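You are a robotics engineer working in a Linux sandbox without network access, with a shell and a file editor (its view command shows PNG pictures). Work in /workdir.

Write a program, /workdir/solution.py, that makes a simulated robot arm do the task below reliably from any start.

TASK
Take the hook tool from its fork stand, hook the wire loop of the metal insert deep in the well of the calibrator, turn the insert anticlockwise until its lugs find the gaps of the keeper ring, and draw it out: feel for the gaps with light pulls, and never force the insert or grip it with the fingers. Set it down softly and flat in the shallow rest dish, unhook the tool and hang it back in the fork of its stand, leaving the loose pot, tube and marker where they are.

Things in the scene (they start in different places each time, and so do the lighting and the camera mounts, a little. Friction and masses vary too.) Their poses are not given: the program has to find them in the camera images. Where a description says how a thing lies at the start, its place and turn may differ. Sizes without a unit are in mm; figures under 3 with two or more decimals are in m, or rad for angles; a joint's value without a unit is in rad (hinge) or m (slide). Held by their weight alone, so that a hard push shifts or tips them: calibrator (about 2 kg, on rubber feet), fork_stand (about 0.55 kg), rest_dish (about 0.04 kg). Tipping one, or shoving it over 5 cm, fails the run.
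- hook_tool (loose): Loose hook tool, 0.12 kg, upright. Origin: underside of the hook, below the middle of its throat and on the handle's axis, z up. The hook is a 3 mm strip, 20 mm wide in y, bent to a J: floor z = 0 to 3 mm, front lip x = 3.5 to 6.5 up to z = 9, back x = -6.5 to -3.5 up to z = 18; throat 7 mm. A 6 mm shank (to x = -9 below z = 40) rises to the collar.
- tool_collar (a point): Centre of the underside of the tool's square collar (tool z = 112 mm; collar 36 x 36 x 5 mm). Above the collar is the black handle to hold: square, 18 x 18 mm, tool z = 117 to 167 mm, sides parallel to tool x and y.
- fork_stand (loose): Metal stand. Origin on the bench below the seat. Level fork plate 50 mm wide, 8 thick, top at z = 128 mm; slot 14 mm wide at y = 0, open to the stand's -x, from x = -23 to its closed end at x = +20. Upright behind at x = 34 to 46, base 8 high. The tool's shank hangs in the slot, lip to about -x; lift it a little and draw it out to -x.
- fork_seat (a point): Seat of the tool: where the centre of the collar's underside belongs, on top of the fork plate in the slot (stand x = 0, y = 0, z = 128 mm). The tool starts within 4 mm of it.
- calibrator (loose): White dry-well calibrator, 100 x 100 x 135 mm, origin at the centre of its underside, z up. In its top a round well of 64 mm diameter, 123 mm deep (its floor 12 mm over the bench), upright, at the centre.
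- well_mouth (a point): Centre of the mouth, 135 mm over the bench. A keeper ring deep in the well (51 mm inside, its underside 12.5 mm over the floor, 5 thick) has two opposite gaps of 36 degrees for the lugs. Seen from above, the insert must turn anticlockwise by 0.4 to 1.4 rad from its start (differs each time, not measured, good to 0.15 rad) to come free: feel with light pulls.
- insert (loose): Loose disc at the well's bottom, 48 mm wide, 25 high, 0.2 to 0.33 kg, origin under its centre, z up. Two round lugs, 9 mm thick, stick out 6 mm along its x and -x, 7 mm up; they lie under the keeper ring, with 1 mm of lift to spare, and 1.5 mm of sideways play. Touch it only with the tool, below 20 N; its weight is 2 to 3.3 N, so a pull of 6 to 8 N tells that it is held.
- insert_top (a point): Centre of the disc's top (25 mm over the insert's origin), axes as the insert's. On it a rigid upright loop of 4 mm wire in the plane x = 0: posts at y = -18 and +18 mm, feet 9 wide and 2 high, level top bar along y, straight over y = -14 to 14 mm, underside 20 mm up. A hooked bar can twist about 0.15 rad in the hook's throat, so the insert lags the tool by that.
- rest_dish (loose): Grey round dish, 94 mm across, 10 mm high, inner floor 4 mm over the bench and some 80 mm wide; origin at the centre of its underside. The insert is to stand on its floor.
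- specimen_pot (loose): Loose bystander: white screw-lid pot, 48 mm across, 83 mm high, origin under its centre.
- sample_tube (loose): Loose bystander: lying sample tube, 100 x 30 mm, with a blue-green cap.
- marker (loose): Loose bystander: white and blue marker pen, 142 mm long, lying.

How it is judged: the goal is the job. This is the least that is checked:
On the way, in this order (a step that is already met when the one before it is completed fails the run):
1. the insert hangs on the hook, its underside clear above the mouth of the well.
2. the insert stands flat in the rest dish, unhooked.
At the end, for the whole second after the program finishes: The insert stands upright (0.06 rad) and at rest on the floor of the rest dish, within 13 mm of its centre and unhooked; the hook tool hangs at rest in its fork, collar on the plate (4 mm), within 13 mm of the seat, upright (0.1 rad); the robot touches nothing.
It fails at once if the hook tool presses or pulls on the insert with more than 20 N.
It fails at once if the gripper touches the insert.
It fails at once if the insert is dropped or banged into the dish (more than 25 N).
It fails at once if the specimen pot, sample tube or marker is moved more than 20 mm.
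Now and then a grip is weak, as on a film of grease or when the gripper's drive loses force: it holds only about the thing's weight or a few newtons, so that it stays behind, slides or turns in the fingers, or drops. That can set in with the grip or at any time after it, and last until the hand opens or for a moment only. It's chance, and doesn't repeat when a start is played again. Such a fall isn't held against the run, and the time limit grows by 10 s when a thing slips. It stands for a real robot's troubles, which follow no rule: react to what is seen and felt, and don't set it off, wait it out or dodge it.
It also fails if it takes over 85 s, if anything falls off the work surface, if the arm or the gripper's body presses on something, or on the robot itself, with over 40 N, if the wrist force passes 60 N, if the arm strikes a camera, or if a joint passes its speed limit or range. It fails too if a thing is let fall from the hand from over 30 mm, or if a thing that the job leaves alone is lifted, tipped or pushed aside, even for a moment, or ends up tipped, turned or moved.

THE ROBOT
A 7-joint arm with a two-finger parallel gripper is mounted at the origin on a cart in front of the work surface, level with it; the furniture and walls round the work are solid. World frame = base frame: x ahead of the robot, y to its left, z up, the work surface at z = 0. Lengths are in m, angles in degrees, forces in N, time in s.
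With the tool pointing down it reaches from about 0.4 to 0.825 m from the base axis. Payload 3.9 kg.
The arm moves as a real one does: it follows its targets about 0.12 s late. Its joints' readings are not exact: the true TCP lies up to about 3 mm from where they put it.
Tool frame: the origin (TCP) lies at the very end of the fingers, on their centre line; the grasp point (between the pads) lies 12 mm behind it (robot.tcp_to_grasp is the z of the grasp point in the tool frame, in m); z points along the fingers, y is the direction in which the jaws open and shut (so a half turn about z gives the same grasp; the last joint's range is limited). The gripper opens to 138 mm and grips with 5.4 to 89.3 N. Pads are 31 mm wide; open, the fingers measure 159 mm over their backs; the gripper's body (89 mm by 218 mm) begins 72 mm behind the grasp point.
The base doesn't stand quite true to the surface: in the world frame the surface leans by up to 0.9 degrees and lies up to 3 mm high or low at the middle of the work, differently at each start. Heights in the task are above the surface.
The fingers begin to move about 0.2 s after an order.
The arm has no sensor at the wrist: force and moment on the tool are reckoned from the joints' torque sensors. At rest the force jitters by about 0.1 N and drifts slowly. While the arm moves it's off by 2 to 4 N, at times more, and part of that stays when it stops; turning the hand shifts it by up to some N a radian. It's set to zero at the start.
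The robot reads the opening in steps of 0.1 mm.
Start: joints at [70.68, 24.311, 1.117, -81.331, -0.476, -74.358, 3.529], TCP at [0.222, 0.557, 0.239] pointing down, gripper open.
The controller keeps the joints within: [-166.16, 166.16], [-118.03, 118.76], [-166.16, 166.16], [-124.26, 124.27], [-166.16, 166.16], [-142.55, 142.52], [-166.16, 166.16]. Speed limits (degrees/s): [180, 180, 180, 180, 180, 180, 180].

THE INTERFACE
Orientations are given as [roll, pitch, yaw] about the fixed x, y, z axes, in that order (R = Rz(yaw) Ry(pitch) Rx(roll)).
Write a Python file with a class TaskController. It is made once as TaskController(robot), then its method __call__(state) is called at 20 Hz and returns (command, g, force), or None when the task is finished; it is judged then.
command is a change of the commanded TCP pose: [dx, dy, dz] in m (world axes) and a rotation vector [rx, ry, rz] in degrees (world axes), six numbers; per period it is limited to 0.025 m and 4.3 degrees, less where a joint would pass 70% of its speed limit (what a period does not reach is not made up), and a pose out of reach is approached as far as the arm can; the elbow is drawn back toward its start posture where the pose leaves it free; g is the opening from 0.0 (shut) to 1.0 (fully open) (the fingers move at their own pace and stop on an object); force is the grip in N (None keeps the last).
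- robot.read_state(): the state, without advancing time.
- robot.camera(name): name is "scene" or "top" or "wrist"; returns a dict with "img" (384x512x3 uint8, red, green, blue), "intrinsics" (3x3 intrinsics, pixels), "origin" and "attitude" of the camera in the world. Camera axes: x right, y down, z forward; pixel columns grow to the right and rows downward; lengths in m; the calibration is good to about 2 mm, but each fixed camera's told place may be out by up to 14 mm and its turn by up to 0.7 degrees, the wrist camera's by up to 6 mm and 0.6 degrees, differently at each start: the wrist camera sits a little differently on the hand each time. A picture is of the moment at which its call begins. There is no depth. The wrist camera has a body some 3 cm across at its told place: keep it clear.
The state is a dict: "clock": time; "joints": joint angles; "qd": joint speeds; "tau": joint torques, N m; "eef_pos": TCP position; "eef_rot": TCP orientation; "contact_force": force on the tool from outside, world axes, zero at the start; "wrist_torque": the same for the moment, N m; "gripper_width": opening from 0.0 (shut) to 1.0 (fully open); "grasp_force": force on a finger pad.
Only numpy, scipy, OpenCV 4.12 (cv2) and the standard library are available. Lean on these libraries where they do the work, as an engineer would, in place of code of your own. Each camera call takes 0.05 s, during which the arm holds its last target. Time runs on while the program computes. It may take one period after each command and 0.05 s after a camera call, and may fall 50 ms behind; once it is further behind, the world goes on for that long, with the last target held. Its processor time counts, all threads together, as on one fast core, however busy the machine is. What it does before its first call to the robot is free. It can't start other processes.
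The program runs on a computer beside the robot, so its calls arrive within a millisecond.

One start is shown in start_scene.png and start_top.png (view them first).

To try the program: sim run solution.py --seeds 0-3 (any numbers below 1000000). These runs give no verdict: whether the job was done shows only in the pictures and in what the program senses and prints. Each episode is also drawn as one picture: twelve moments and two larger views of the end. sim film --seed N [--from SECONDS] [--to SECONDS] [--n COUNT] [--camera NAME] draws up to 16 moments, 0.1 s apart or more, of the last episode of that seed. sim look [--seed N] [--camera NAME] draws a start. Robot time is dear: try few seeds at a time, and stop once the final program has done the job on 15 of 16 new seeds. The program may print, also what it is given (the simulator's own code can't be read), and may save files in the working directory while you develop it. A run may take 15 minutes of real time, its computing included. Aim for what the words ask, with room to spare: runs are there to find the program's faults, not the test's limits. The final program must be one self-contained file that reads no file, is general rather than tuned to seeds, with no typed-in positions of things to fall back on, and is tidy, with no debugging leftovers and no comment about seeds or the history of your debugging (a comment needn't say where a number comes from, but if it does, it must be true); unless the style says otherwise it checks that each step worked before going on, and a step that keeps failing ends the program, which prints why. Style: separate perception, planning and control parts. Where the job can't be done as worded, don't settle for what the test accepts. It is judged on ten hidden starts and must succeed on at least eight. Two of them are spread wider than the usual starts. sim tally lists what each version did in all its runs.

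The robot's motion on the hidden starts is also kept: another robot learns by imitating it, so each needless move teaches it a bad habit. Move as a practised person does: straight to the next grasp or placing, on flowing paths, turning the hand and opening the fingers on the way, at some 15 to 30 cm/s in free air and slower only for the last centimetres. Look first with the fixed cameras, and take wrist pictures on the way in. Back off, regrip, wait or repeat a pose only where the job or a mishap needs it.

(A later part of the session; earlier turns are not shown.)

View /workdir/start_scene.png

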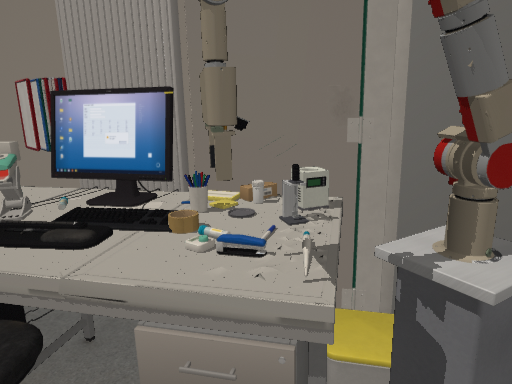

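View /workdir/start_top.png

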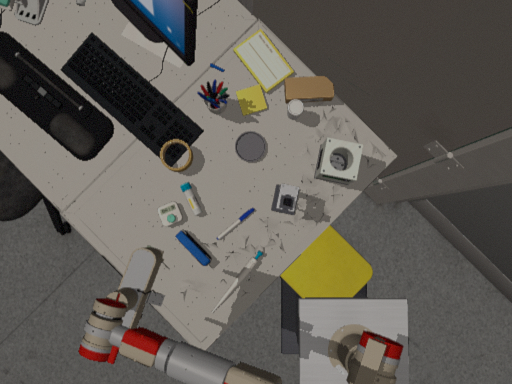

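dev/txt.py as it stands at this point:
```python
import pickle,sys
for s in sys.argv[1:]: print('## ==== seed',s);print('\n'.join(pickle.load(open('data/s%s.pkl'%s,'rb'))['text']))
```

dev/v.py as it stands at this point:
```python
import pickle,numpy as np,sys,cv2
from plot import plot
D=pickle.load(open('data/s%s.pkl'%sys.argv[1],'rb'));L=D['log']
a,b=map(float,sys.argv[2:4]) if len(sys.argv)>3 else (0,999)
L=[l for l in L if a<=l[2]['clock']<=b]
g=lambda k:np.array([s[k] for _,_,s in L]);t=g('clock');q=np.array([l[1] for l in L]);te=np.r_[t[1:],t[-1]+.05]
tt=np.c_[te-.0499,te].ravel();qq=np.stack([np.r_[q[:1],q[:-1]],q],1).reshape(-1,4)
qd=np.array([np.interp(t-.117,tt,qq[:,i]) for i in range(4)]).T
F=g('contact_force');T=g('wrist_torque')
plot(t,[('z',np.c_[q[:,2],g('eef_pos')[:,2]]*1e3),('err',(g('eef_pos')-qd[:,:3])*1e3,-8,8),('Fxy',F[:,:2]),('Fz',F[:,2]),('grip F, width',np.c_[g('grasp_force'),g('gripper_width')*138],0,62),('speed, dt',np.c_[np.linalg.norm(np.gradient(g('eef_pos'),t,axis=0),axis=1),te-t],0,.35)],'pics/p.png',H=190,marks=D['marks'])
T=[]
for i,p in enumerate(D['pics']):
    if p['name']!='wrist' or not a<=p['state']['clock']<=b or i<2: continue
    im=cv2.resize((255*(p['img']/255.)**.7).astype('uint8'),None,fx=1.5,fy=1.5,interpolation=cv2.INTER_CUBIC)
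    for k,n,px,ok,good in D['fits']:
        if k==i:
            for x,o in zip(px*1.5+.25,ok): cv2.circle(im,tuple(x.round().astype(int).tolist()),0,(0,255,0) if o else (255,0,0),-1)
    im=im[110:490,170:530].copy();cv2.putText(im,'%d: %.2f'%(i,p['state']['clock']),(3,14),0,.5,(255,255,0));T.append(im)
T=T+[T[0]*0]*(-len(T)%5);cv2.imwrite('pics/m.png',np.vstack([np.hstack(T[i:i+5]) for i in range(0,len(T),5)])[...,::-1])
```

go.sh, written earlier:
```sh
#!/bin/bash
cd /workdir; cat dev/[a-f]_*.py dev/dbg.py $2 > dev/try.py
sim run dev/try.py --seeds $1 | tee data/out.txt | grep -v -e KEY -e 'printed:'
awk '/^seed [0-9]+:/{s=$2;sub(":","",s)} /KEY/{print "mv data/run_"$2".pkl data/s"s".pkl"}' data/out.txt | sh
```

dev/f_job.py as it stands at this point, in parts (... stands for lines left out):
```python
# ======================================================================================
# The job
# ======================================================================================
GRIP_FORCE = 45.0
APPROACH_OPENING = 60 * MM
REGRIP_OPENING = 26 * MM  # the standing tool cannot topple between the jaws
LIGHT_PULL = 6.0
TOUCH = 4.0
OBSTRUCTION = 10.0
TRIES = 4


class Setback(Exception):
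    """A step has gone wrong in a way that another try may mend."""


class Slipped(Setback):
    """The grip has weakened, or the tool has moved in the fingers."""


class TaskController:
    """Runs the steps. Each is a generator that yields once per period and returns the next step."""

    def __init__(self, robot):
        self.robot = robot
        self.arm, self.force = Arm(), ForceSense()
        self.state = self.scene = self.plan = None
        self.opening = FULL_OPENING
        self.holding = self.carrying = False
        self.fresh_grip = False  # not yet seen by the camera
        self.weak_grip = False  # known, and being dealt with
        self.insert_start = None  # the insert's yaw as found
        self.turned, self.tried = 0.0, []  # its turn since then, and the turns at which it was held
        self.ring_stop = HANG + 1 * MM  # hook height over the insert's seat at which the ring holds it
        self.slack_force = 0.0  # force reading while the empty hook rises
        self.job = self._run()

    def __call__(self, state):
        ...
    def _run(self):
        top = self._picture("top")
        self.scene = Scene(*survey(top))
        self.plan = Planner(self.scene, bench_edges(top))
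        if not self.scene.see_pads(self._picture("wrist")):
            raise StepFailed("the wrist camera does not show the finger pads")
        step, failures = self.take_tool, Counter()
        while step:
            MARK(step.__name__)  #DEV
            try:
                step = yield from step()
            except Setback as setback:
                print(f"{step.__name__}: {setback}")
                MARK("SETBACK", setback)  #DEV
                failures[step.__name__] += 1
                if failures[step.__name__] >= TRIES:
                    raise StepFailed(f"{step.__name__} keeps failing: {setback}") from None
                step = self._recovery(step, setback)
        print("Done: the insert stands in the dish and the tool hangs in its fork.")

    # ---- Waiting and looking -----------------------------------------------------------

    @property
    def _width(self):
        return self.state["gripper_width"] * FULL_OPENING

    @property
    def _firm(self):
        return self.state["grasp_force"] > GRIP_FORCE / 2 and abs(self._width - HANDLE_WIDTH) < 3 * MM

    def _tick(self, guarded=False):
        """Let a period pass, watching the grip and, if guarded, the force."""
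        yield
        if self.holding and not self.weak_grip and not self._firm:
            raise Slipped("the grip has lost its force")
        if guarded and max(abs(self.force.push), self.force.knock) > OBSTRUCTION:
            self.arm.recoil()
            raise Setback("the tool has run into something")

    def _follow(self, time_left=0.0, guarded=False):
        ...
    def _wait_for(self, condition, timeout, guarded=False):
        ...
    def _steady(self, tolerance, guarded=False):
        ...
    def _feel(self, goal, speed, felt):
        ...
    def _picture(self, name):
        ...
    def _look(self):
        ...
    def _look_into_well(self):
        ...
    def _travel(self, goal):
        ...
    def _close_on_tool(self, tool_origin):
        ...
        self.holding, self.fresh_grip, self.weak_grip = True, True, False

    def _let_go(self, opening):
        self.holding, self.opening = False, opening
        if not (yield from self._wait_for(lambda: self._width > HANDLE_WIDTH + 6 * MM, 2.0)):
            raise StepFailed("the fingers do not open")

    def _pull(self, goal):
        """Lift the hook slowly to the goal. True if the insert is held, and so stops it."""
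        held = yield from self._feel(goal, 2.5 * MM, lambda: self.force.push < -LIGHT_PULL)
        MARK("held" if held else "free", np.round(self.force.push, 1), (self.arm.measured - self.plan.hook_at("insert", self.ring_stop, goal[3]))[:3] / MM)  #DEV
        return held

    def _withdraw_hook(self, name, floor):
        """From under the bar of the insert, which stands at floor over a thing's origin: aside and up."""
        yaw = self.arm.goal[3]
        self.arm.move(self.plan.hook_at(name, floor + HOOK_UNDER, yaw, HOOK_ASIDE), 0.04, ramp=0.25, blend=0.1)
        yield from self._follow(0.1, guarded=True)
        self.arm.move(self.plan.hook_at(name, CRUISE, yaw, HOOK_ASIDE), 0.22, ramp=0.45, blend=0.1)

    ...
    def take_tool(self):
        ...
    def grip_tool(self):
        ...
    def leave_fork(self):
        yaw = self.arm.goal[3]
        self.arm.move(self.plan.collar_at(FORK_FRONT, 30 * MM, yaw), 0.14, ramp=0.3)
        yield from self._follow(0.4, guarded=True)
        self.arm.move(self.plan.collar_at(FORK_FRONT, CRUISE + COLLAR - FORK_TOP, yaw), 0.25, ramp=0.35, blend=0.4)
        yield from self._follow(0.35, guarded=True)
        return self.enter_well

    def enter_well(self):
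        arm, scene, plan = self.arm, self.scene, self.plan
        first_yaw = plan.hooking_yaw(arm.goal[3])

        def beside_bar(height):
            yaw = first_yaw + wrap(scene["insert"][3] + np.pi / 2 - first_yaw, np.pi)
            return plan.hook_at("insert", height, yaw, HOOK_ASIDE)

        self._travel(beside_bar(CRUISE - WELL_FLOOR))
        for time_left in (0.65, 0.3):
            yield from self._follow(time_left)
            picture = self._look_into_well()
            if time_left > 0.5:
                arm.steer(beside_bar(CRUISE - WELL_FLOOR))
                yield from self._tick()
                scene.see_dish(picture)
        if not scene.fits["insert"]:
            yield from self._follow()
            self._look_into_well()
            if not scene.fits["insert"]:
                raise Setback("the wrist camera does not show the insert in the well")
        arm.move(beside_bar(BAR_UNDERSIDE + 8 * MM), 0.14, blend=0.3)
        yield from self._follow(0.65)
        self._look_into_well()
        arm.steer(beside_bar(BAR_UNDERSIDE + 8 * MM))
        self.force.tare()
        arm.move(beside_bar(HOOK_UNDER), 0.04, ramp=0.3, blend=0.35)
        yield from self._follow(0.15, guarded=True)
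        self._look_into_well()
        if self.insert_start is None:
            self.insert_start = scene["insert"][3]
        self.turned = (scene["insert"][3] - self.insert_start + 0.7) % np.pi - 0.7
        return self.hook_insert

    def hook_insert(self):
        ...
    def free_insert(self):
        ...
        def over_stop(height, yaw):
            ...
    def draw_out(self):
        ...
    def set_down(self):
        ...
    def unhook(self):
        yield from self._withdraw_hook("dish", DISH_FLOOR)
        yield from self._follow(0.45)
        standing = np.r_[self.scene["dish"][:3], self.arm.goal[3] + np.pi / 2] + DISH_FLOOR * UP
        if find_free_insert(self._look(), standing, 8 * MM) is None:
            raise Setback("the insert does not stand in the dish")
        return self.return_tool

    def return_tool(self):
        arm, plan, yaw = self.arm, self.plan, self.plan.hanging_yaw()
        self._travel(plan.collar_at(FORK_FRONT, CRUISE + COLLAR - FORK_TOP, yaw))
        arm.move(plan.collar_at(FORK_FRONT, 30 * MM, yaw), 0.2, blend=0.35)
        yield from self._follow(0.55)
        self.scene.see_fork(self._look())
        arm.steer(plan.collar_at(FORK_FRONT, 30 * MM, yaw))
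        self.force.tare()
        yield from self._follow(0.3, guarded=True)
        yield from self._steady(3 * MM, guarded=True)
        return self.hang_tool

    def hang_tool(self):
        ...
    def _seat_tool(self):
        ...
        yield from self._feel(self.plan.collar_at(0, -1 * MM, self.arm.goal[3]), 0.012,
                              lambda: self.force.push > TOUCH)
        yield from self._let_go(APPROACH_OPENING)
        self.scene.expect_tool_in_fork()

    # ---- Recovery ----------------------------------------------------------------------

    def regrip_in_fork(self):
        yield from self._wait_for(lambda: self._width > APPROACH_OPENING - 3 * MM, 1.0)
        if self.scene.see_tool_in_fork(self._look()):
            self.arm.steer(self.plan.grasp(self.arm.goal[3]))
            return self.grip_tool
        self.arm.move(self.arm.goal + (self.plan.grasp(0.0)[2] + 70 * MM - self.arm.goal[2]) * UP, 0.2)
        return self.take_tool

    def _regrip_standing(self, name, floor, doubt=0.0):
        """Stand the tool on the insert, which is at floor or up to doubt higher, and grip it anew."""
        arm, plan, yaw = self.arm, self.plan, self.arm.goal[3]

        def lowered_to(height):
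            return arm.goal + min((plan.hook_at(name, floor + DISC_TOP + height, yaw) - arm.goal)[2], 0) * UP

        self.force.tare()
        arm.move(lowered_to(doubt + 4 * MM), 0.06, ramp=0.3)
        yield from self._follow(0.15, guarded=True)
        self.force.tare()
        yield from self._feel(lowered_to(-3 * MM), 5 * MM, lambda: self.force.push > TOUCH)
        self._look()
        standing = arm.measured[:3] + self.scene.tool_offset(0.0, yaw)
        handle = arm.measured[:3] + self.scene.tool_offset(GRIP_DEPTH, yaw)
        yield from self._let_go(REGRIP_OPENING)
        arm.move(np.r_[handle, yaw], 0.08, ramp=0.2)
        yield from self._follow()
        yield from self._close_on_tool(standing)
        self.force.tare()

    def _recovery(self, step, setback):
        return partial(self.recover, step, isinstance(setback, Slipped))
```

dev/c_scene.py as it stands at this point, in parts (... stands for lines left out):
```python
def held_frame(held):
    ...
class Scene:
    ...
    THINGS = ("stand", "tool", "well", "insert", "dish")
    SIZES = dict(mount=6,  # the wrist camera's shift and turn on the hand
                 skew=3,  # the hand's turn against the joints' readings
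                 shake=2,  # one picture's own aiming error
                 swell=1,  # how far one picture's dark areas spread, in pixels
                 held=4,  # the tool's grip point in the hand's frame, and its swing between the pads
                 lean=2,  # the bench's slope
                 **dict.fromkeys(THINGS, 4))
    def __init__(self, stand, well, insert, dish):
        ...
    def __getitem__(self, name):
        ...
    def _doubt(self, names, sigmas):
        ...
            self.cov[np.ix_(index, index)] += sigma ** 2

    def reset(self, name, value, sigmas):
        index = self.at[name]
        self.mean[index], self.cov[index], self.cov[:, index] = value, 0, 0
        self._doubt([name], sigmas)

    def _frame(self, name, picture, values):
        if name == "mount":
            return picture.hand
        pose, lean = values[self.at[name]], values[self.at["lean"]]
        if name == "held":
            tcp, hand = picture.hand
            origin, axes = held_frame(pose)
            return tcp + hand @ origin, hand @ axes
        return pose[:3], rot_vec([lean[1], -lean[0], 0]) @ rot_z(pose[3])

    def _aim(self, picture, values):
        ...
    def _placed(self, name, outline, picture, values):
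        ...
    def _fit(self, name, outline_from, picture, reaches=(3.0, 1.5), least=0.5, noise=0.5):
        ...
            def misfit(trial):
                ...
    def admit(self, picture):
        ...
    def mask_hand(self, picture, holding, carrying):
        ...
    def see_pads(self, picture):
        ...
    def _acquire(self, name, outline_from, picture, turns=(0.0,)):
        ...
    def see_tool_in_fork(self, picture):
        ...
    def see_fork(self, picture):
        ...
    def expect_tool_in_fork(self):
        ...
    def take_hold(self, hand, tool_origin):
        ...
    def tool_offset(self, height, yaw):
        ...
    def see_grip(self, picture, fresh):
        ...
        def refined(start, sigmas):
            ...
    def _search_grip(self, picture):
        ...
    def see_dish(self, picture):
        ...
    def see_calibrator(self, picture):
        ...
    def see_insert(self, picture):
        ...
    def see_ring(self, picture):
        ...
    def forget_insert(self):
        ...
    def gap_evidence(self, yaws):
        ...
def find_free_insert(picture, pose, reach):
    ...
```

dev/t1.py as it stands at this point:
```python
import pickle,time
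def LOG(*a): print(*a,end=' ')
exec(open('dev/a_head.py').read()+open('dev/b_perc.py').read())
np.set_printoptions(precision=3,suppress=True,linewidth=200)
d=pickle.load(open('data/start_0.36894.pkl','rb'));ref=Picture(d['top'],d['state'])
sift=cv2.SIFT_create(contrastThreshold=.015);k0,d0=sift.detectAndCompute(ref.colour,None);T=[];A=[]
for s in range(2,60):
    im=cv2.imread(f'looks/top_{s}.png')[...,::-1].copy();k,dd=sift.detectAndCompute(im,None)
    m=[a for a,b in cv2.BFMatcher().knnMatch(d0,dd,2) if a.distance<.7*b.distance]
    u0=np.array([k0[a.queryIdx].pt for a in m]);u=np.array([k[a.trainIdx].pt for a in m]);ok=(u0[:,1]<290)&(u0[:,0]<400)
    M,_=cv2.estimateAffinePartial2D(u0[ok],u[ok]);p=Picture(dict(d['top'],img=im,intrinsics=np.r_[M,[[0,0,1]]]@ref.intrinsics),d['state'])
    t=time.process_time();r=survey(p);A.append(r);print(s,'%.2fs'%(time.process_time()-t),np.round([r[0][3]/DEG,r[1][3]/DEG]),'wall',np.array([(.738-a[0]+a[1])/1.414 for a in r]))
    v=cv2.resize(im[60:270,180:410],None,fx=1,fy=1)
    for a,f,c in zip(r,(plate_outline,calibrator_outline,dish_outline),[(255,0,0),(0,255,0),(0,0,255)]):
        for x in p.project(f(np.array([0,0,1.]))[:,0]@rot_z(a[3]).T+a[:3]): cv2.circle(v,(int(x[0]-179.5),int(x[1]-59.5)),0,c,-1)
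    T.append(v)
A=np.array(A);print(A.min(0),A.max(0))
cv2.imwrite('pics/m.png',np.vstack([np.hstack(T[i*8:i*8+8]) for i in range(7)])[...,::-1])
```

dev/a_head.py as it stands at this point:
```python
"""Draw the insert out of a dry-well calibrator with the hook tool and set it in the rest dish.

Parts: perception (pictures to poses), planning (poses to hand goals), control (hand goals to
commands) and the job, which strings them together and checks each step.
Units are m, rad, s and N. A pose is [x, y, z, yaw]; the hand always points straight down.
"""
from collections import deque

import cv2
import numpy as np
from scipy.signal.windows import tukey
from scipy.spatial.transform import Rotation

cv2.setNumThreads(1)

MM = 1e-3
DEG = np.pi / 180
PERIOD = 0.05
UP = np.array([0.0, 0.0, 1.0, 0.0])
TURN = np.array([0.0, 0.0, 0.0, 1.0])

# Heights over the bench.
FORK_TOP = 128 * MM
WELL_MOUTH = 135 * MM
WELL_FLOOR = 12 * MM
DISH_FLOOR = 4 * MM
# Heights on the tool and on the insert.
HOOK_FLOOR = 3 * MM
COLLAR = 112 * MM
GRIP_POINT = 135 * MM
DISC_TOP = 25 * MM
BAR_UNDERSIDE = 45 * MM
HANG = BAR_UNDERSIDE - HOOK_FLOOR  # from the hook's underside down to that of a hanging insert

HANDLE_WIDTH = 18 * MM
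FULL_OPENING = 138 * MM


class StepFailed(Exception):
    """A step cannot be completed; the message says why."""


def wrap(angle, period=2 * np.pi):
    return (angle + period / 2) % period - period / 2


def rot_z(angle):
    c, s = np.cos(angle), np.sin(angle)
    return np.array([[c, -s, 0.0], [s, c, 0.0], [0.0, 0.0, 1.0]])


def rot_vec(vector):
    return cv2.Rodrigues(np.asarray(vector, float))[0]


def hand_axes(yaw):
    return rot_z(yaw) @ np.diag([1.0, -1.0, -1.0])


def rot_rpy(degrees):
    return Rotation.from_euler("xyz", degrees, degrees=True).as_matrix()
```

```bash
cd /workdir; export OMP_NUM_THREADS=1; sed -i 's/import deque/import Counter, deque/' dev/a_head.py; python3 - <<'E'
s=open('dev/f_job.py').read()
def sub(a,b,new):
    global s
    i=s.index(a);j=s.index(b,i) if b else len(s);s=s[:i]+new+s[j:]
sub('        self.insert_start = None','        self.ring_stop','''        self.insert_start = None  # the insert's yaw as first found ...
        self.start_yaw = 0.0  # ... and the hand's yaw that goes with it
        self.tried = []  # the insert's turns at which it has been pulled
''')
s=s.replace("self.holding = self.carrying = False","self.holding = self.carrying = self.delivered = self.seen_in_dish = False")
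sub('        step, failures =','    # ---- Waiting','''        step, setback, failures = self.take_tool, None, Counter()
        while step:
            try:
                if setback:
                    step, setback = (yield from self._recover(step, setback)), None
                MARK(step.__name__)  #DEV
                step = yield from step()
            except Setback as mishap:
                setback = mishap
                print(f"{step.__name__}: {setback}")
                MARK("SETBACK", setback)  #DEV
                failures[step] += 1
                if failures[step] >= TRIES:
                    raise StepFailed(f"{step.__name__} keeps failing: {setback}") from None
        if not self.seen_in_dish:
            raise StepFailed("the tool is back in its fork, but the insert was not seen in the dish")
        print("Done: the insert stands in the dish and the tool hangs in its fork.")

''')
sub('class Slipped','class TaskController','''class Slipped(Setback):
    """The tool has moved in the fingers."""


class Weakened(Slipped):
    """The fingers have lost their force."""


''')
s=s.replace('''        if self.holding and not self.weak_grip and not self._firm:
            raise Slipped("the grip has lost its force")''','''        if self.holding and self._width < HANDLE_WIDTH - 4 * MM:
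            self.holding = False
            raise Slipped("the tool has left the fingers")
        if self.holding and not self.weak_grip and self.state["grasp_force"] < GRIP_FORCE / 2:
            raise Weakened("the grip has lost its force")''')
s=s.replace('''    def _tick(''','''    def _tool_point(self, height, name):
        """Where the point at this height on the tool's axis is going, from a thing's origin."""
        goal = self.arm.goal
        return goal[:3] + self.scene.tool_offset(height, goal[3]) - self.scene[name][:3]

    def _tick(''')
s=s.replace('''    def _pull(self, goal):''','''    def _pull(self, goal, speed):''').replace("self._feel(goal, 2.5 * MM,","self._feel(goal, speed,")
s=s.replace("        return self.enter_well\n","        return self.reach_well\n")
sub('    def enter_well','    def return_tool','''    def _beside_bar(self, height, yaw):
        yaw += wrap(self.scene["insert"][3] + np.pi / 2 - yaw, np.pi)
        return self.plan.hook_at("insert", height, yaw, HOOK_ASIDE)

    def reach_well(self):
        yaw = self.plan.hooking_yaw(self.arm.goal[3])
        self._travel(self._beside_bar(CRUISE - WELL_FLOOR, yaw))
        yield from self._follow(0.65)
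        picture = self._look_into_well()
        self.arm.steer(self._beside_bar(CRUISE - WELL_FLOOR, yaw))
        yield from self._tick()
        self.scene.see_dish(picture)
        for time_left in (0.3, 0.0):
            yield from self._follow(time_left)
            self._look_into_well()
            if self.scene.fits["insert"]:
                break
        else:
            raise Setback("the wrist camera does not show the insert in the well")
        if self.insert_start is None:
            self.insert_start = self.scene["insert"][3]
        turned = wrap(self.scene["insert"][3] - self.insert_start - GAP_TURNS.mean(), np.pi) + GAP_TURNS.mean()
        self.start_yaw = self._beside_bar(0.0, yaw)[3] - turned
        return self.enter_well

    def enter_well(self):
        arm, yaw = self.arm, self.arm.goal[3]
        over_bar = BAR_UNDERSIDE + 8 * MM
        if self._tool_point(0.0, "insert")[2] > over_bar:
            arm.move(self._beside_bar(over_bar, yaw), 0.14, blend=0.3)
            yield from self._follow(0.55)
            self._look_into_well()
            arm.steer(self._beside_bar(over_bar, yaw))
        self.force.tare()
        arm.move(self._beside_bar(HOOK_UNDER, yaw), 0.04, ramp=0.3, blend=0.4)
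        yield from self._follow(0.15, guarded=True)
        self._look_into_well()
        return self.hook_insert

    def hook_insert(self):
        """Slide the hook under the bar and lift it until the keeper ring is felt."""
        arm, plan, yaw = self.arm, self.plan, self.arm.goal[3]
        unturned = yaw - self.start_yaw < GAP_TURNS[0] / 2
        name, floor = ("insert", 0.0) if self.scene.fits["insert"] else ("well", WELL_FLOOR)
        yield from self._steady(2.5 * MM, guarded=True)
        arm.move(plan.hook_at(name, floor + HOOK_UNDER, yaw), 0.03, ramp=0.3, blend=0.15)
        yield from self._follow(0.1, guarded=True)
        yield from self._steady(1.2 * MM, guarded=True)
        arm.move(plan.hook_at(name, floor + self.ring_stop - 6 * MM, yaw), 0.015, ramp=0.2, blend=0.1)
        yield from self._follow(0.1, guarded=True)
        self.force.tare()
        if unturned:
            if not (yield from self._pull(plan.hook_at(name, floor + self.ring_stop + 5 * MM, yaw), 3.5 * MM)):
                self._look()
                raise Setback("the hook has missed the loop")
            surplus = (arm.measured - plan.hook_at(name, floor + self.ring_stop, yaw))[2]
            self._look()
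            if surplus < -3.5 * MM:
                raise Setback("the hook's lip has caught under the bar")
            self.ring_stop += surplus
        self.slack_force = self.force.zero
        return self.free_insert

    def free_insert(self):
        """Turn the insert on a slack hook and try it with a light pull, until it comes."""
        arm, plan = self.arm, self.plan

        def over_stop(height, yaw):
            return plan.hook_at("well", WELL_FLOOR + self.ring_stop + height, yaw)

        def turn_to(turn):
            onward = turn + TWIST_LAG > arm.goal[3] - self.start_yaw
            yaw = self.start_yaw + turn + (TWIST_LAG if onward else -TWIST_LAG)
            arm.move(over_stop(-SLACK, yaw), 0.02, blend=0.25, turn_rate=45 * DEG)

        self.scene.forget_insert()
        while True:
            arm.move(over_stop(-SLACK, arm.goal[3]), 0.02, ramp=0.15, blend=0.05)
            turn = plan.next_turn(self.insert_start, self.tried)
            turn_to(turn)
            yield from self._follow(0.3, guarded=True)
            self.scene.see_ring(self._look())
            better = plan.next_turn(self.insert_start, self.tried)
            if better > turn + 0.06:
                turn = better
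                turn_to(turn)
            yield from self._follow(guarded=True)
            self.force.tare()
            self.force.zero = min(self.force.zero, self.slack_force)
            held = yield from self._pull(over_stop(2.5 * MM, arm.goal[3]), 3 * MM)
            self._look()
            if not held:
                return self.draw_out
            self.tried.append(turn)

    def draw_out(self):
        arm, plan, yaw = self.arm, self.plan, self.arm.goal[3]
        past_ring = WELL_FLOOR + HANG + 20 * MM
        if self._tool_point(0.0, "well")[2] < past_ring:
            arm.move(plan.hook_at("well", past_ring, yaw), 0.02, ramp=0.3)
        arm.move(plan.hook_at("well", CRUISE + HANG, yaw), 0.15, blend=0.3)
        yield from self._follow(0.4, guarded=True)
        self.carrying = self._insert_hangs(self._look()) or self.force.mean_push < -2.0
        LOG("weight", self.force.mean_push)  #DEV
        if not self.carrying:
            raise Setback("the insert does not hang on the hook")
        return self.set_down

    def _insert_hangs(self, picture):
        yaw = self.arm.measured[3]
        hanging = np.r_[picture.hand[0] + self.scene.tool_offset(0.0, yaw), yaw + np.pi / 2] - HANG * UP
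        return find_free_insert(picture, hanging, 5 * MM) is not None

    def set_down(self):
        arm, scene, plan, yaw = self.arm, self.scene, self.plan, self.arm.goal[3]
        nearly_down = DISH_FLOOR + HANG + 8 * MM
        if np.linalg.norm(self._tool_point(0.0, "dish")[:2]) > 15 * MM:
            yaw = plan.dish_yaw(yaw)
            self._travel(plan.hook_at("dish", CRUISE + HANG, yaw))
            yield from self._follow(0.35)
            scene.see_dish(self._look())
        if self._tool_point(0.0, "dish")[2] > nearly_down:
            arm.move(plan.hook_at("dish", nearly_down, yaw), 0.2, ramp=0.45, blend=0.3)
            yield from self._follow(0.45)
            scene.see_dish(self._look())
            if not scene.fits["dish"]:
                raise StepFailed("the wrist camera does not show the dish")
            arm.steer(plan.hook_at("dish", nearly_down, yaw))
        yield from self._follow(0.3)
        self.force.tare()
        arm.move(plan.hook_at("dish", DISH_FLOOR + HOOK_UNDER, yaw), 0.022, ramp=0.2, blend=0.3)
        yield from self._follow(0.1, guarded=True)
        self.carrying = False
        if self.weak_grip:
            raise Slipped("the grip is still in doubt")
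        self._look()
        return self.unhook

    def unhook(self):
        self.force.tare()
        yield from self._withdraw_hook("dish", DISH_FLOOR)
        yield from self._follow(0.45, guarded=True)
        picture = self._look()
        standing = np.r_[self.scene["dish"][:3], self.arm.goal[3] + np.pi / 2] + DISH_FLOOR * UP
        self.seen_in_dish = find_free_insert(picture, standing, 8 * MM) is not None
        self.carrying = not self.seen_in_dish and self._insert_hangs(picture)
        if self.carrying:
            raise Setback("the insert has come up with the hook")
        self.delivered = True
        return self.return_tool

''')
s=s.replace('''        self.arm.move(self.plan.hook_at(name, floor + HOOK_UNDER, yaw, HOOK_ASIDE), 0.04, ramp=0.25, blend=0.1)
        yield from self._follow(0.1, guarded=True)
''','''        if self._tool_point(0.0, name)[2] < floor + BAR_UNDERSIDE:
            self.arm.move(self.plan.hook_at(name, floor + HOOK_UNDER, yaw, HOOK_ASIDE), 0.04, ramp=0.25, blend=0.1)
            yield from self._follow(0.1, guarded=True)
''')
s=s.replace("LIGHT_PULL =","SLACK = 2.2 * MM  # the hook is lowered by this much from a pull, to turn the insert unloaded\nLIGHT_PULL =")
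sub('    def regrip_in_fork','    def _regrip_standing','''    def regrip_in_fork(self):
        self.opening = APPROACH_OPENING
        yield from self._wait_for(lambda: self._width > APPROACH_OPENING - 3 * MM, 1.0)
        if self.scene.see_tool_in_fork(self._look()):
            grasp = self.plan.grasp(self.arm.goal[3])
            if np.linalg.norm((grasp - self.arm.goal)[:2]) < 12 * MM:
                self.arm.steer(grasp)
                return self.grip_tool
        self._rise(self.plan.grasp(0.0)[2] + 80 * MM - self.arm.goal[2])
        return self.take_tool

    def _rise(self, height):
        if height > 5 * MM:
            self.arm.move(self.arm.goal + height * UP, 0.18)

''')
sub('    def _recovery',None,'''    def _recover(self, step, setback):
        """Stop, see how things stand, and return the step to go on with."""
        self.weak_grip = True
        self.arm.brake()
        yield from self._follow()
        if not self.holding:
            if step in (self.take_tool, self.grip_tool, self.leave_fork, self.hang_tool):
                self.scene.expect_tool_in_fork()
                return self.regrip_in_fork
            raise StepFailed("the tool has dropped where it cannot be taken up again")
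        yield from self._wait_for(lambda: np.linalg.norm((self.arm.measured - self.arm.goal)[:3]) < 2 * MM, 0.3)
        force_is_back = isinstance(setback, Weakened) and self._firm
        self._look()
        _, _, depth, swing = self.scene["held"]
        usable = force_is_back and depth < 5 * MM and abs(swing) < 3 * DEG
        self.weak_grip = not self._firm or (isinstance(setback, Slipped) and not usable)
        if step in (self.set_down, self.unhook):
            return (yield from self._recover_at_dish(setback))
        in_well = self._tool_point(0.0, "well")[2] < WELL_MOUTH
        if step in (self.hook_insert, self.free_insert, self.draw_out) or (step == self.enter_well and in_well):
            return (yield from self._recover_in_well(step, setback))
        collar = self._tool_point(COLLAR, "stand")
        if np.linalg.norm(collar[:2]) < FORK_FRONT + 10 * MM and collar[2] < FORK_TOP + 70 * MM:
            self.force.tare()
            return self.hang_tool
        self._rise(CRUISE - self._tool_point(0.0, "well")[2])
        return self.return_tool if self.weak_grip or self.delivered else self.reach_well

    def _recover_in_well(self, step, setback):
        arm = self.arm
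        if self.weak_grip:
            if step in (self.free_insert, self.draw_out):
                arm.move(arm.goal - np.clip(arm.goal[3] - self.start_yaw, 0, TWIST_LAG) * TURN, 0.02, ramp=0.2)
            yield from self._regrip_standing("well", WELL_FLOOR, ON_RING if step == self.draw_out else 0.0)
            if self._tool_point(0.0, "well")[2] > WELL_FLOOR + DISC_TOP + ON_RING / 2 and step == self.draw_out:
                return step
            return self.enter_well if step == self.enter_well else self.hook_insert
        if isinstance(setback, Slipped) or step == self.free_insert:
            return step
        if step == self.draw_out and self._tool_point(0.0, "well")[2] < WELL_MOUTH:
            self.tried.append(arm.goal[3] - self.start_yaw - TWIST_LAG)
            return self.free_insert
        if step == self.hook_insert:
            arm.move(arm.goal + (HOOK_UNDER - self._tool_point(0.0, "insert")[2]) * UP, 0.02, ramp=0.2)
            yield from self._follow()
            self.force.tare()
            yield from self._withdraw_hook("insert", 0.0)
        self._rise(CRUISE - self._tool_point(0.0, "well")[2])
        self.scene.forget_insert()
        return self.reach_well

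    def _recover_at_dish(self, setback):
        height = self._tool_point(0.0, "dish")[2] - DISH_FLOOR
        if self.carrying and height > HANG - 2 * MM:
            return self.set_down
        if self.carrying and not isinstance(setback, Slipped):
            self.scene.shift("dish", (height - DISC_TOP) * UP)
        self.carrying = False
        if height < BAR_UNDERSIDE:
            if self.weak_grip:
                yield from self._regrip_standing("dish", DISH_FLOOR)
            rise = DISH_FLOOR + HOOK_UNDER - self._tool_point(0.0, "dish")[2]
            self.arm.move(self.arm.goal + rise * UP, 0.02, ramp=0.2)
            yield from self._follow()
        return self.unhook
''')
open('dev/f_job.py','w').write(s)
s=open('dev/c_scene.py').read()
s=s.replace("    def _frame(",'''    def shift(self, name, change):
        self.mean[self.at[name]] += change

    def _frame(''')
open('dev/c_scene.py','w').write(s)
s=open('dev/e_ctrl.py').read()
s=s.replace("    @property\n    def knock",'''    @property
    def mean_push(self):
        return np.mean(self.recent, axis=0)[2] - self.zero

    @property
    def knock''')
open('dev/e_ctrl.py','w').write(s)
s=open('dev/a_head.py').read()
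s=s.replace("\nHANDLE_WIDTH","ON_RING = 15 * MM  # how much higher the insert sits with its lugs on top of the keeper ring\n\nHANDLE_WIDTH")
open('dev/a_head.py','w').write(s)
E
dev/go.sh 3-6; python3 dev/txt.py 3 4 5 6 | grep -v -e 'True' -e votes; python3 dev/v.py 5
```

View /workdir/pics/p.png

```text
seed 3: ran (25.62 s, 0.47 s of it while the program computed)
  peaks (forces smoothed over 0.04 s; joint_speed as a share of its limit): {'wrist_N': 8.37, 'joint_speed': 0.45}
    Done: the insert stands in the dish and the tool hangs in its fork.
seed 4: ran (26.61 s, 0.46 s of it while the program computed)
  peaks (forces smoothed over 0.04 s; joint_speed as a share of its limit): {'wrist_N': 8.97, 'joint_speed': 0.35}
    Done: the insert stands in the dish and the tool hangs in its fork.
seed 5: ran (26.38 s, 0.48 s of it while the program computed)
  peaks (forces smoothed over 0.04 s; joint_speed as a share of its limit): {'wrist_N': 9.21, 'joint_speed': 0.33}
    take_tool: the wrist camera does not show the tool in the fork
    Done: the insert stands in the dish and the tool hangs in its fork.
seed 6: ran (25.84 s, 0.49 s of it while the program computed)
  peaks (forces smoothed over 0.04 s; joint_speed as a share of its limit): {'wrist_N': 9.32, 'joint_speed': 0.34}
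    Done: the insert stands in the dish and the tool hangs in its fork.
seed 3 drawn, picture: /workdir/pics/film_17_3.png
seed 4 drawn, picture: /workdir/pics/film_17_4.png
seed 5 drawn, picture: /workdir/pics/film_17_5.png
seed 6 drawn, picture: /workdir/pics/film_17_6.png
4 run
## ==== seed 3
0.00 fork stand [0.84 0.5 ]
0.00 calibrator [0.82]
0.00 rest dish [0.9  0.55]
0.00 ## take_tool
2.38 acquire stand 0.75
2.92 acquire dish 0.9
3.48   fit stand False 41 0.37 [444.   333.51  -6.13] [-10.53] [0.03] [0.   0.01]
3.48 ## grip_tool
4.17   fit stand False 27 0.22 [444.18 333.72  -5.15] [-10.51] [0.] [ 0.01 -0.01]
5.03 grip 0.91 [ -0.59  -0.74 -12.29] -0.34
5.03 ## leave_fork
5.78 ## reach_well
6.58 grip 0.91 [ -0.56  -0.77 -12.42] -0.31
6.58 acquire well 0.87
6.97 grip 0.91 [ -0.55  -0.79 -12.46] -0.2
6.97 ## enter_well
7.53 grip 0.91 [ -0.56  -0.77 -12.45] -0.24
8.43 grip 0.84 [ -0.59  -0.78 -12.46] -0.23
8.43 ## hook_insert
11.07 ## held -7.0 [-0.52 -0.09 -2.22]
11.07 grip 0.86 [ -0.54  -0.69 -12.41] -0.28
11.07 ## free_insert
11.07 likely [0.81 0.93] 5.9
12.47 grip 0.84 [ -0.61  -0.74 -12.46] -0.3
12.47 likely [0.81 0.93] 6.6
14.47 ## free -4.0 [-0.61  0.41  2.24]
14.47 grip 0.84 [ -0.6   -0.79 -12.46] -0.28
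14.47 ## draw_out
16.27 grip 0.91 [ -0.55  -0.79 -12.46] -0.22
16.27 free insert 0.58 0.6 [547.61 142.18 110.03]
16.27 weight -4.248161148196138
16.27 ## set_down
17.07 grip 0.91 [ -0.58  -0.78 -12.45] -0.26
17.88 grip 0.91 [ -0.57  -0.73 -12.44] -0.26
19.02 grip 0.89 [ -0.57  -0.75 -12.46] -0.23
19.02 ## unhook
20.12 grip 0.86 [ -0.53  -0.72 -12.42] -0.25
20.12 free insert 0.71 0.81 [586.79 275.58   1.48]
20.12 ## return_tool
21.62 grip 0.89 [ -0.56  -0.77 -12.45] -0.27
21.93 ## hang_tool
24.27   fit stand False 41 0.20 [443.36 333.08  -5.14] [-10.4] [0.1] [ 0.01 -0.  ]
24.27 off seat [-0.12  0.02 -0.4 ]
## ==== seed 4
0.00 fork stand [0.84 0.5 ]
0.00 calibrator [0.67]
0.00 rest dish [0.93 0.58]
0.00 ## take_tool
1.96 acquire stand 0.84
3.01   fit stand False 41 0.29 [356.8  352.68   0.43] [21.34] [-0.08] [0.01 0.03]
3.01 ## grip_tool
3.81   fit stand False 28 0.29 [357.26 352.1    1.23] [21.45] [0.02] [-0.03  0.01]
4.66 grip 0.86 [  0.28  -0.37 -11.47] -0.17
4.66 ## leave_fork
5.41 ## reach_well
6.21 grip 0.98 [  0.2   -0.4  -11.59] -0.04
6.21 acquire well 0.8
6.61 grip 0.98 [  0.15  -0.39 -11.59] -0.08
6.61 ## enter_well
7.16 grip 0.98 [  0.32  -0.42 -11.43] -0.4
8.01 grip 0.93 [  0.31  -0.41 -11.43] -0.38
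8.01 ## hook_insert
10.76 ## held -6.3 [-1.14 -0.48 -2.02]
10.76 grip 0.89 [  0.3   -0.44 -11.45] -0.36
10.76 ## free_insert
10.76 likely [0.74 0.93] 8.3
12.16 grip 0.89 [  0.3   -0.45 -11.44] -0.39
12.16 likely [0.83 0.93] 8.7
14.66 ## free -3.3 [1.16 0.09 2.21]
14.66 grip 0.91 [  0.16  -0.45 -11.6 ] -0.04
14.66 ## draw_out
16.46 grip 0.95 [  0.16  -0.44 -11.59] -0.08
16.46 free insert 0.57 0.6 [552.84 251.66 114.41]
16.46 weight -4.8384189429759115
16.46 ## set_down
17.41 grip 0.91 [  0.27  -0.43 -11.44] -0.39
17.41 acquire dish 0.88
18.21 grip 0.98 [  0.28  -0.43 -11.44] -0.42
19.36 grip 0.98 [  0.32  -0.43 -11.43] -0.39
19.36 ## unhook
20.46 grip 0.95 [  0.31  -0.44 -11.42] -0.35
20.46 free insert 0.91 0.98 [647.61  84.57   4.98]
20.46 ## return_tool
22.71 grip 0.95 [  0.15  -0.43 -11.6 ] -0.09
23.01 ## hang_tool
25.26 off seat [ 0.57  0.08 -0.18]
## ==== seed 5
0.00 fork stand [0.82 0.46]
0.00 calibrator [0.84]
0.00 rest dish [0.89 0.67]
0.00 ## take_tool
2.33 ## SETBACK the wrist camera does not show the tool in the fork
2.63 ## regrip_in_fork
2.63 acquire stand 0.74
2.63 ## take_tool
3.93 ## grip_tool
5.43 grip 0.93 [ -0.7   -0.6  -10.59] -0.28
5.43 ## leave_fork
6.13 ## reach_well
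6.68 grip 0.93 [ -0.73  -0.55 -10.54] -0.31
6.78 acquire dish 0.98
7.08 grip 0.91 [ -0.75  -0.46 -10.55] -0.29
7.08 acquire well 0.68
7.08 ## enter_well
7.58 grip 0.89 [ -0.7   -0.49 -10.57] -0.24
8.48 grip 0.89 [ -0.69  -0.63 -10.61] -0.34
8.48 ## hook_insert
11.38 ## held -6.1 [-0.28 -0.24 -0.9 ]
11.38 grip 0.89 [ -0.71  -0.56 -10.61] -0.29
11.38 ## free_insert
11.38 likely [0.83 0.91] 8.3
12.83 grip 0.82 [ -0.68  -0.59 -10.62] -0.31
12.83 likely [0.83 0.91] 8.3
14.83 ## free -2.8 [ 0.84 -2.09  2.25]
14.83 grip 0.82 [ -0.69  -0.58 -10.59] -0.3
14.83 ## draw_out
16.58 grip 0.86 [ -0.67  -0.52 -10.56] -0.29
16.58 free insert 0.58 0.62 [435.37 370.74 112.52]
16.58 weight -3.74013613041135
16.58 ## set_down
17.98 grip 0.91 [ -0.72  -0.44 -10.55] -0.32
18.78 grip 0.86 [ -0.67  -0.51 -10.56] -0.28
18.78   fit dish False 68 0.31 [595.47 103.46  -3.29] [0.] [0.08] [ 0. -0.]
19.93 grip 0.86 [ -0.7   -0.54 -10.55] -0.31
19.93 ## unhook
21.03 grip 0.84 [ -0.73  -0.81 -10.57] -0.27
21.03 free insert 0.7 0.73 [594.15 105.77   0.99]
21.03 ## return_tool
22.38 grip 0.89 [ -0.69  -0.86 -10.55] -0.24
22.68 ## hang_tool
25.03   fit stand False 35 0.37 [484.88 176.39  -7.41] [-5.17] [0.22] [-0.   -0.01]
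25.03 off seat [ 0.87  0.33 -0.07]
## ==== seed 6
0.00 fork stand [0.78]
0.00 calibrator [0.71]
0.00 rest dish [0.89 0.78]
0.00 ## take_tool
2.49 acquire stand 0.81
2.59 acquire dish 0.7
3.54 ## grip_tool
4.29   fit stand False 28 0.25 [404.27 246.07   1.51] [-21.37] [-0.02] [-0.   -0.01]
5.14 grip 0.95 [ -0.22  -0.39 -11.54] 0.06
5.14 ## leave_fork
5.89 ## reach_well
6.64 grip 0.93 [ -0.24  -0.51 -11.52] 0.16
6.64 acquire well 0.75
7.04 grip 0.98 [ -0.22  -0.54 -11.52] 0.19
7.04 ## enter_well
7.59 grip 0.95 [ -0.17  -0.32 -11.6 ] 0.08
8.44 grip 0.95 [ -0.2   -0.29 -11.61] 0.03
8.44 ## hook_insert
11.49 ## held -6.4 [-0.04  0.05 -1.01]
11.49 grip 0.89 [ -0.18  -0.68 -11.57] 0.11
11.49 ## free_insert
11.49 likely [0.41 0.51] 7.2
12.39 grip 0.91 [ -0.19  -0.49 -11.6 ] 0.05
12.39 likely [0.41 0.51] 7.5
14.39 ## free -3.0 [-0.58  0.67  2.27]
14.39 grip 0.82 [ -0.19  -0.48 -11.64] 0.01
14.39 ## draw_out
16.14 grip 0.95 [ -0.19  -0.6  -11.57] 0.1
16.14 free insert 0.58 0.6 [496.3   69.39 113.31]
16.14 weight -3.304248007295148
16.14 ## set_down
17.34 grip 0.93 [ -0.22  -0.5  -11.53] 0.17
18.14 grip 0.84 [ -0.08  -0.55 -11.36] -0.1
19.29 grip 0.98 [ -0.11  -0.4  -11.43] -0.15
19.29 ## unhook
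20.39 grip 0.84 [ -0.1   -0.55 -11.41] -0.0
20.39 free insert 0.71 0.75 [563.73 320.05   4.44]
20.39 ## return_tool
21.89 grip 0.98 [ -0.23  -0.55 -11.52] 0.18
22.19 ## hang_tool
24.49 off seat [1.55 1.65 0.63]
```

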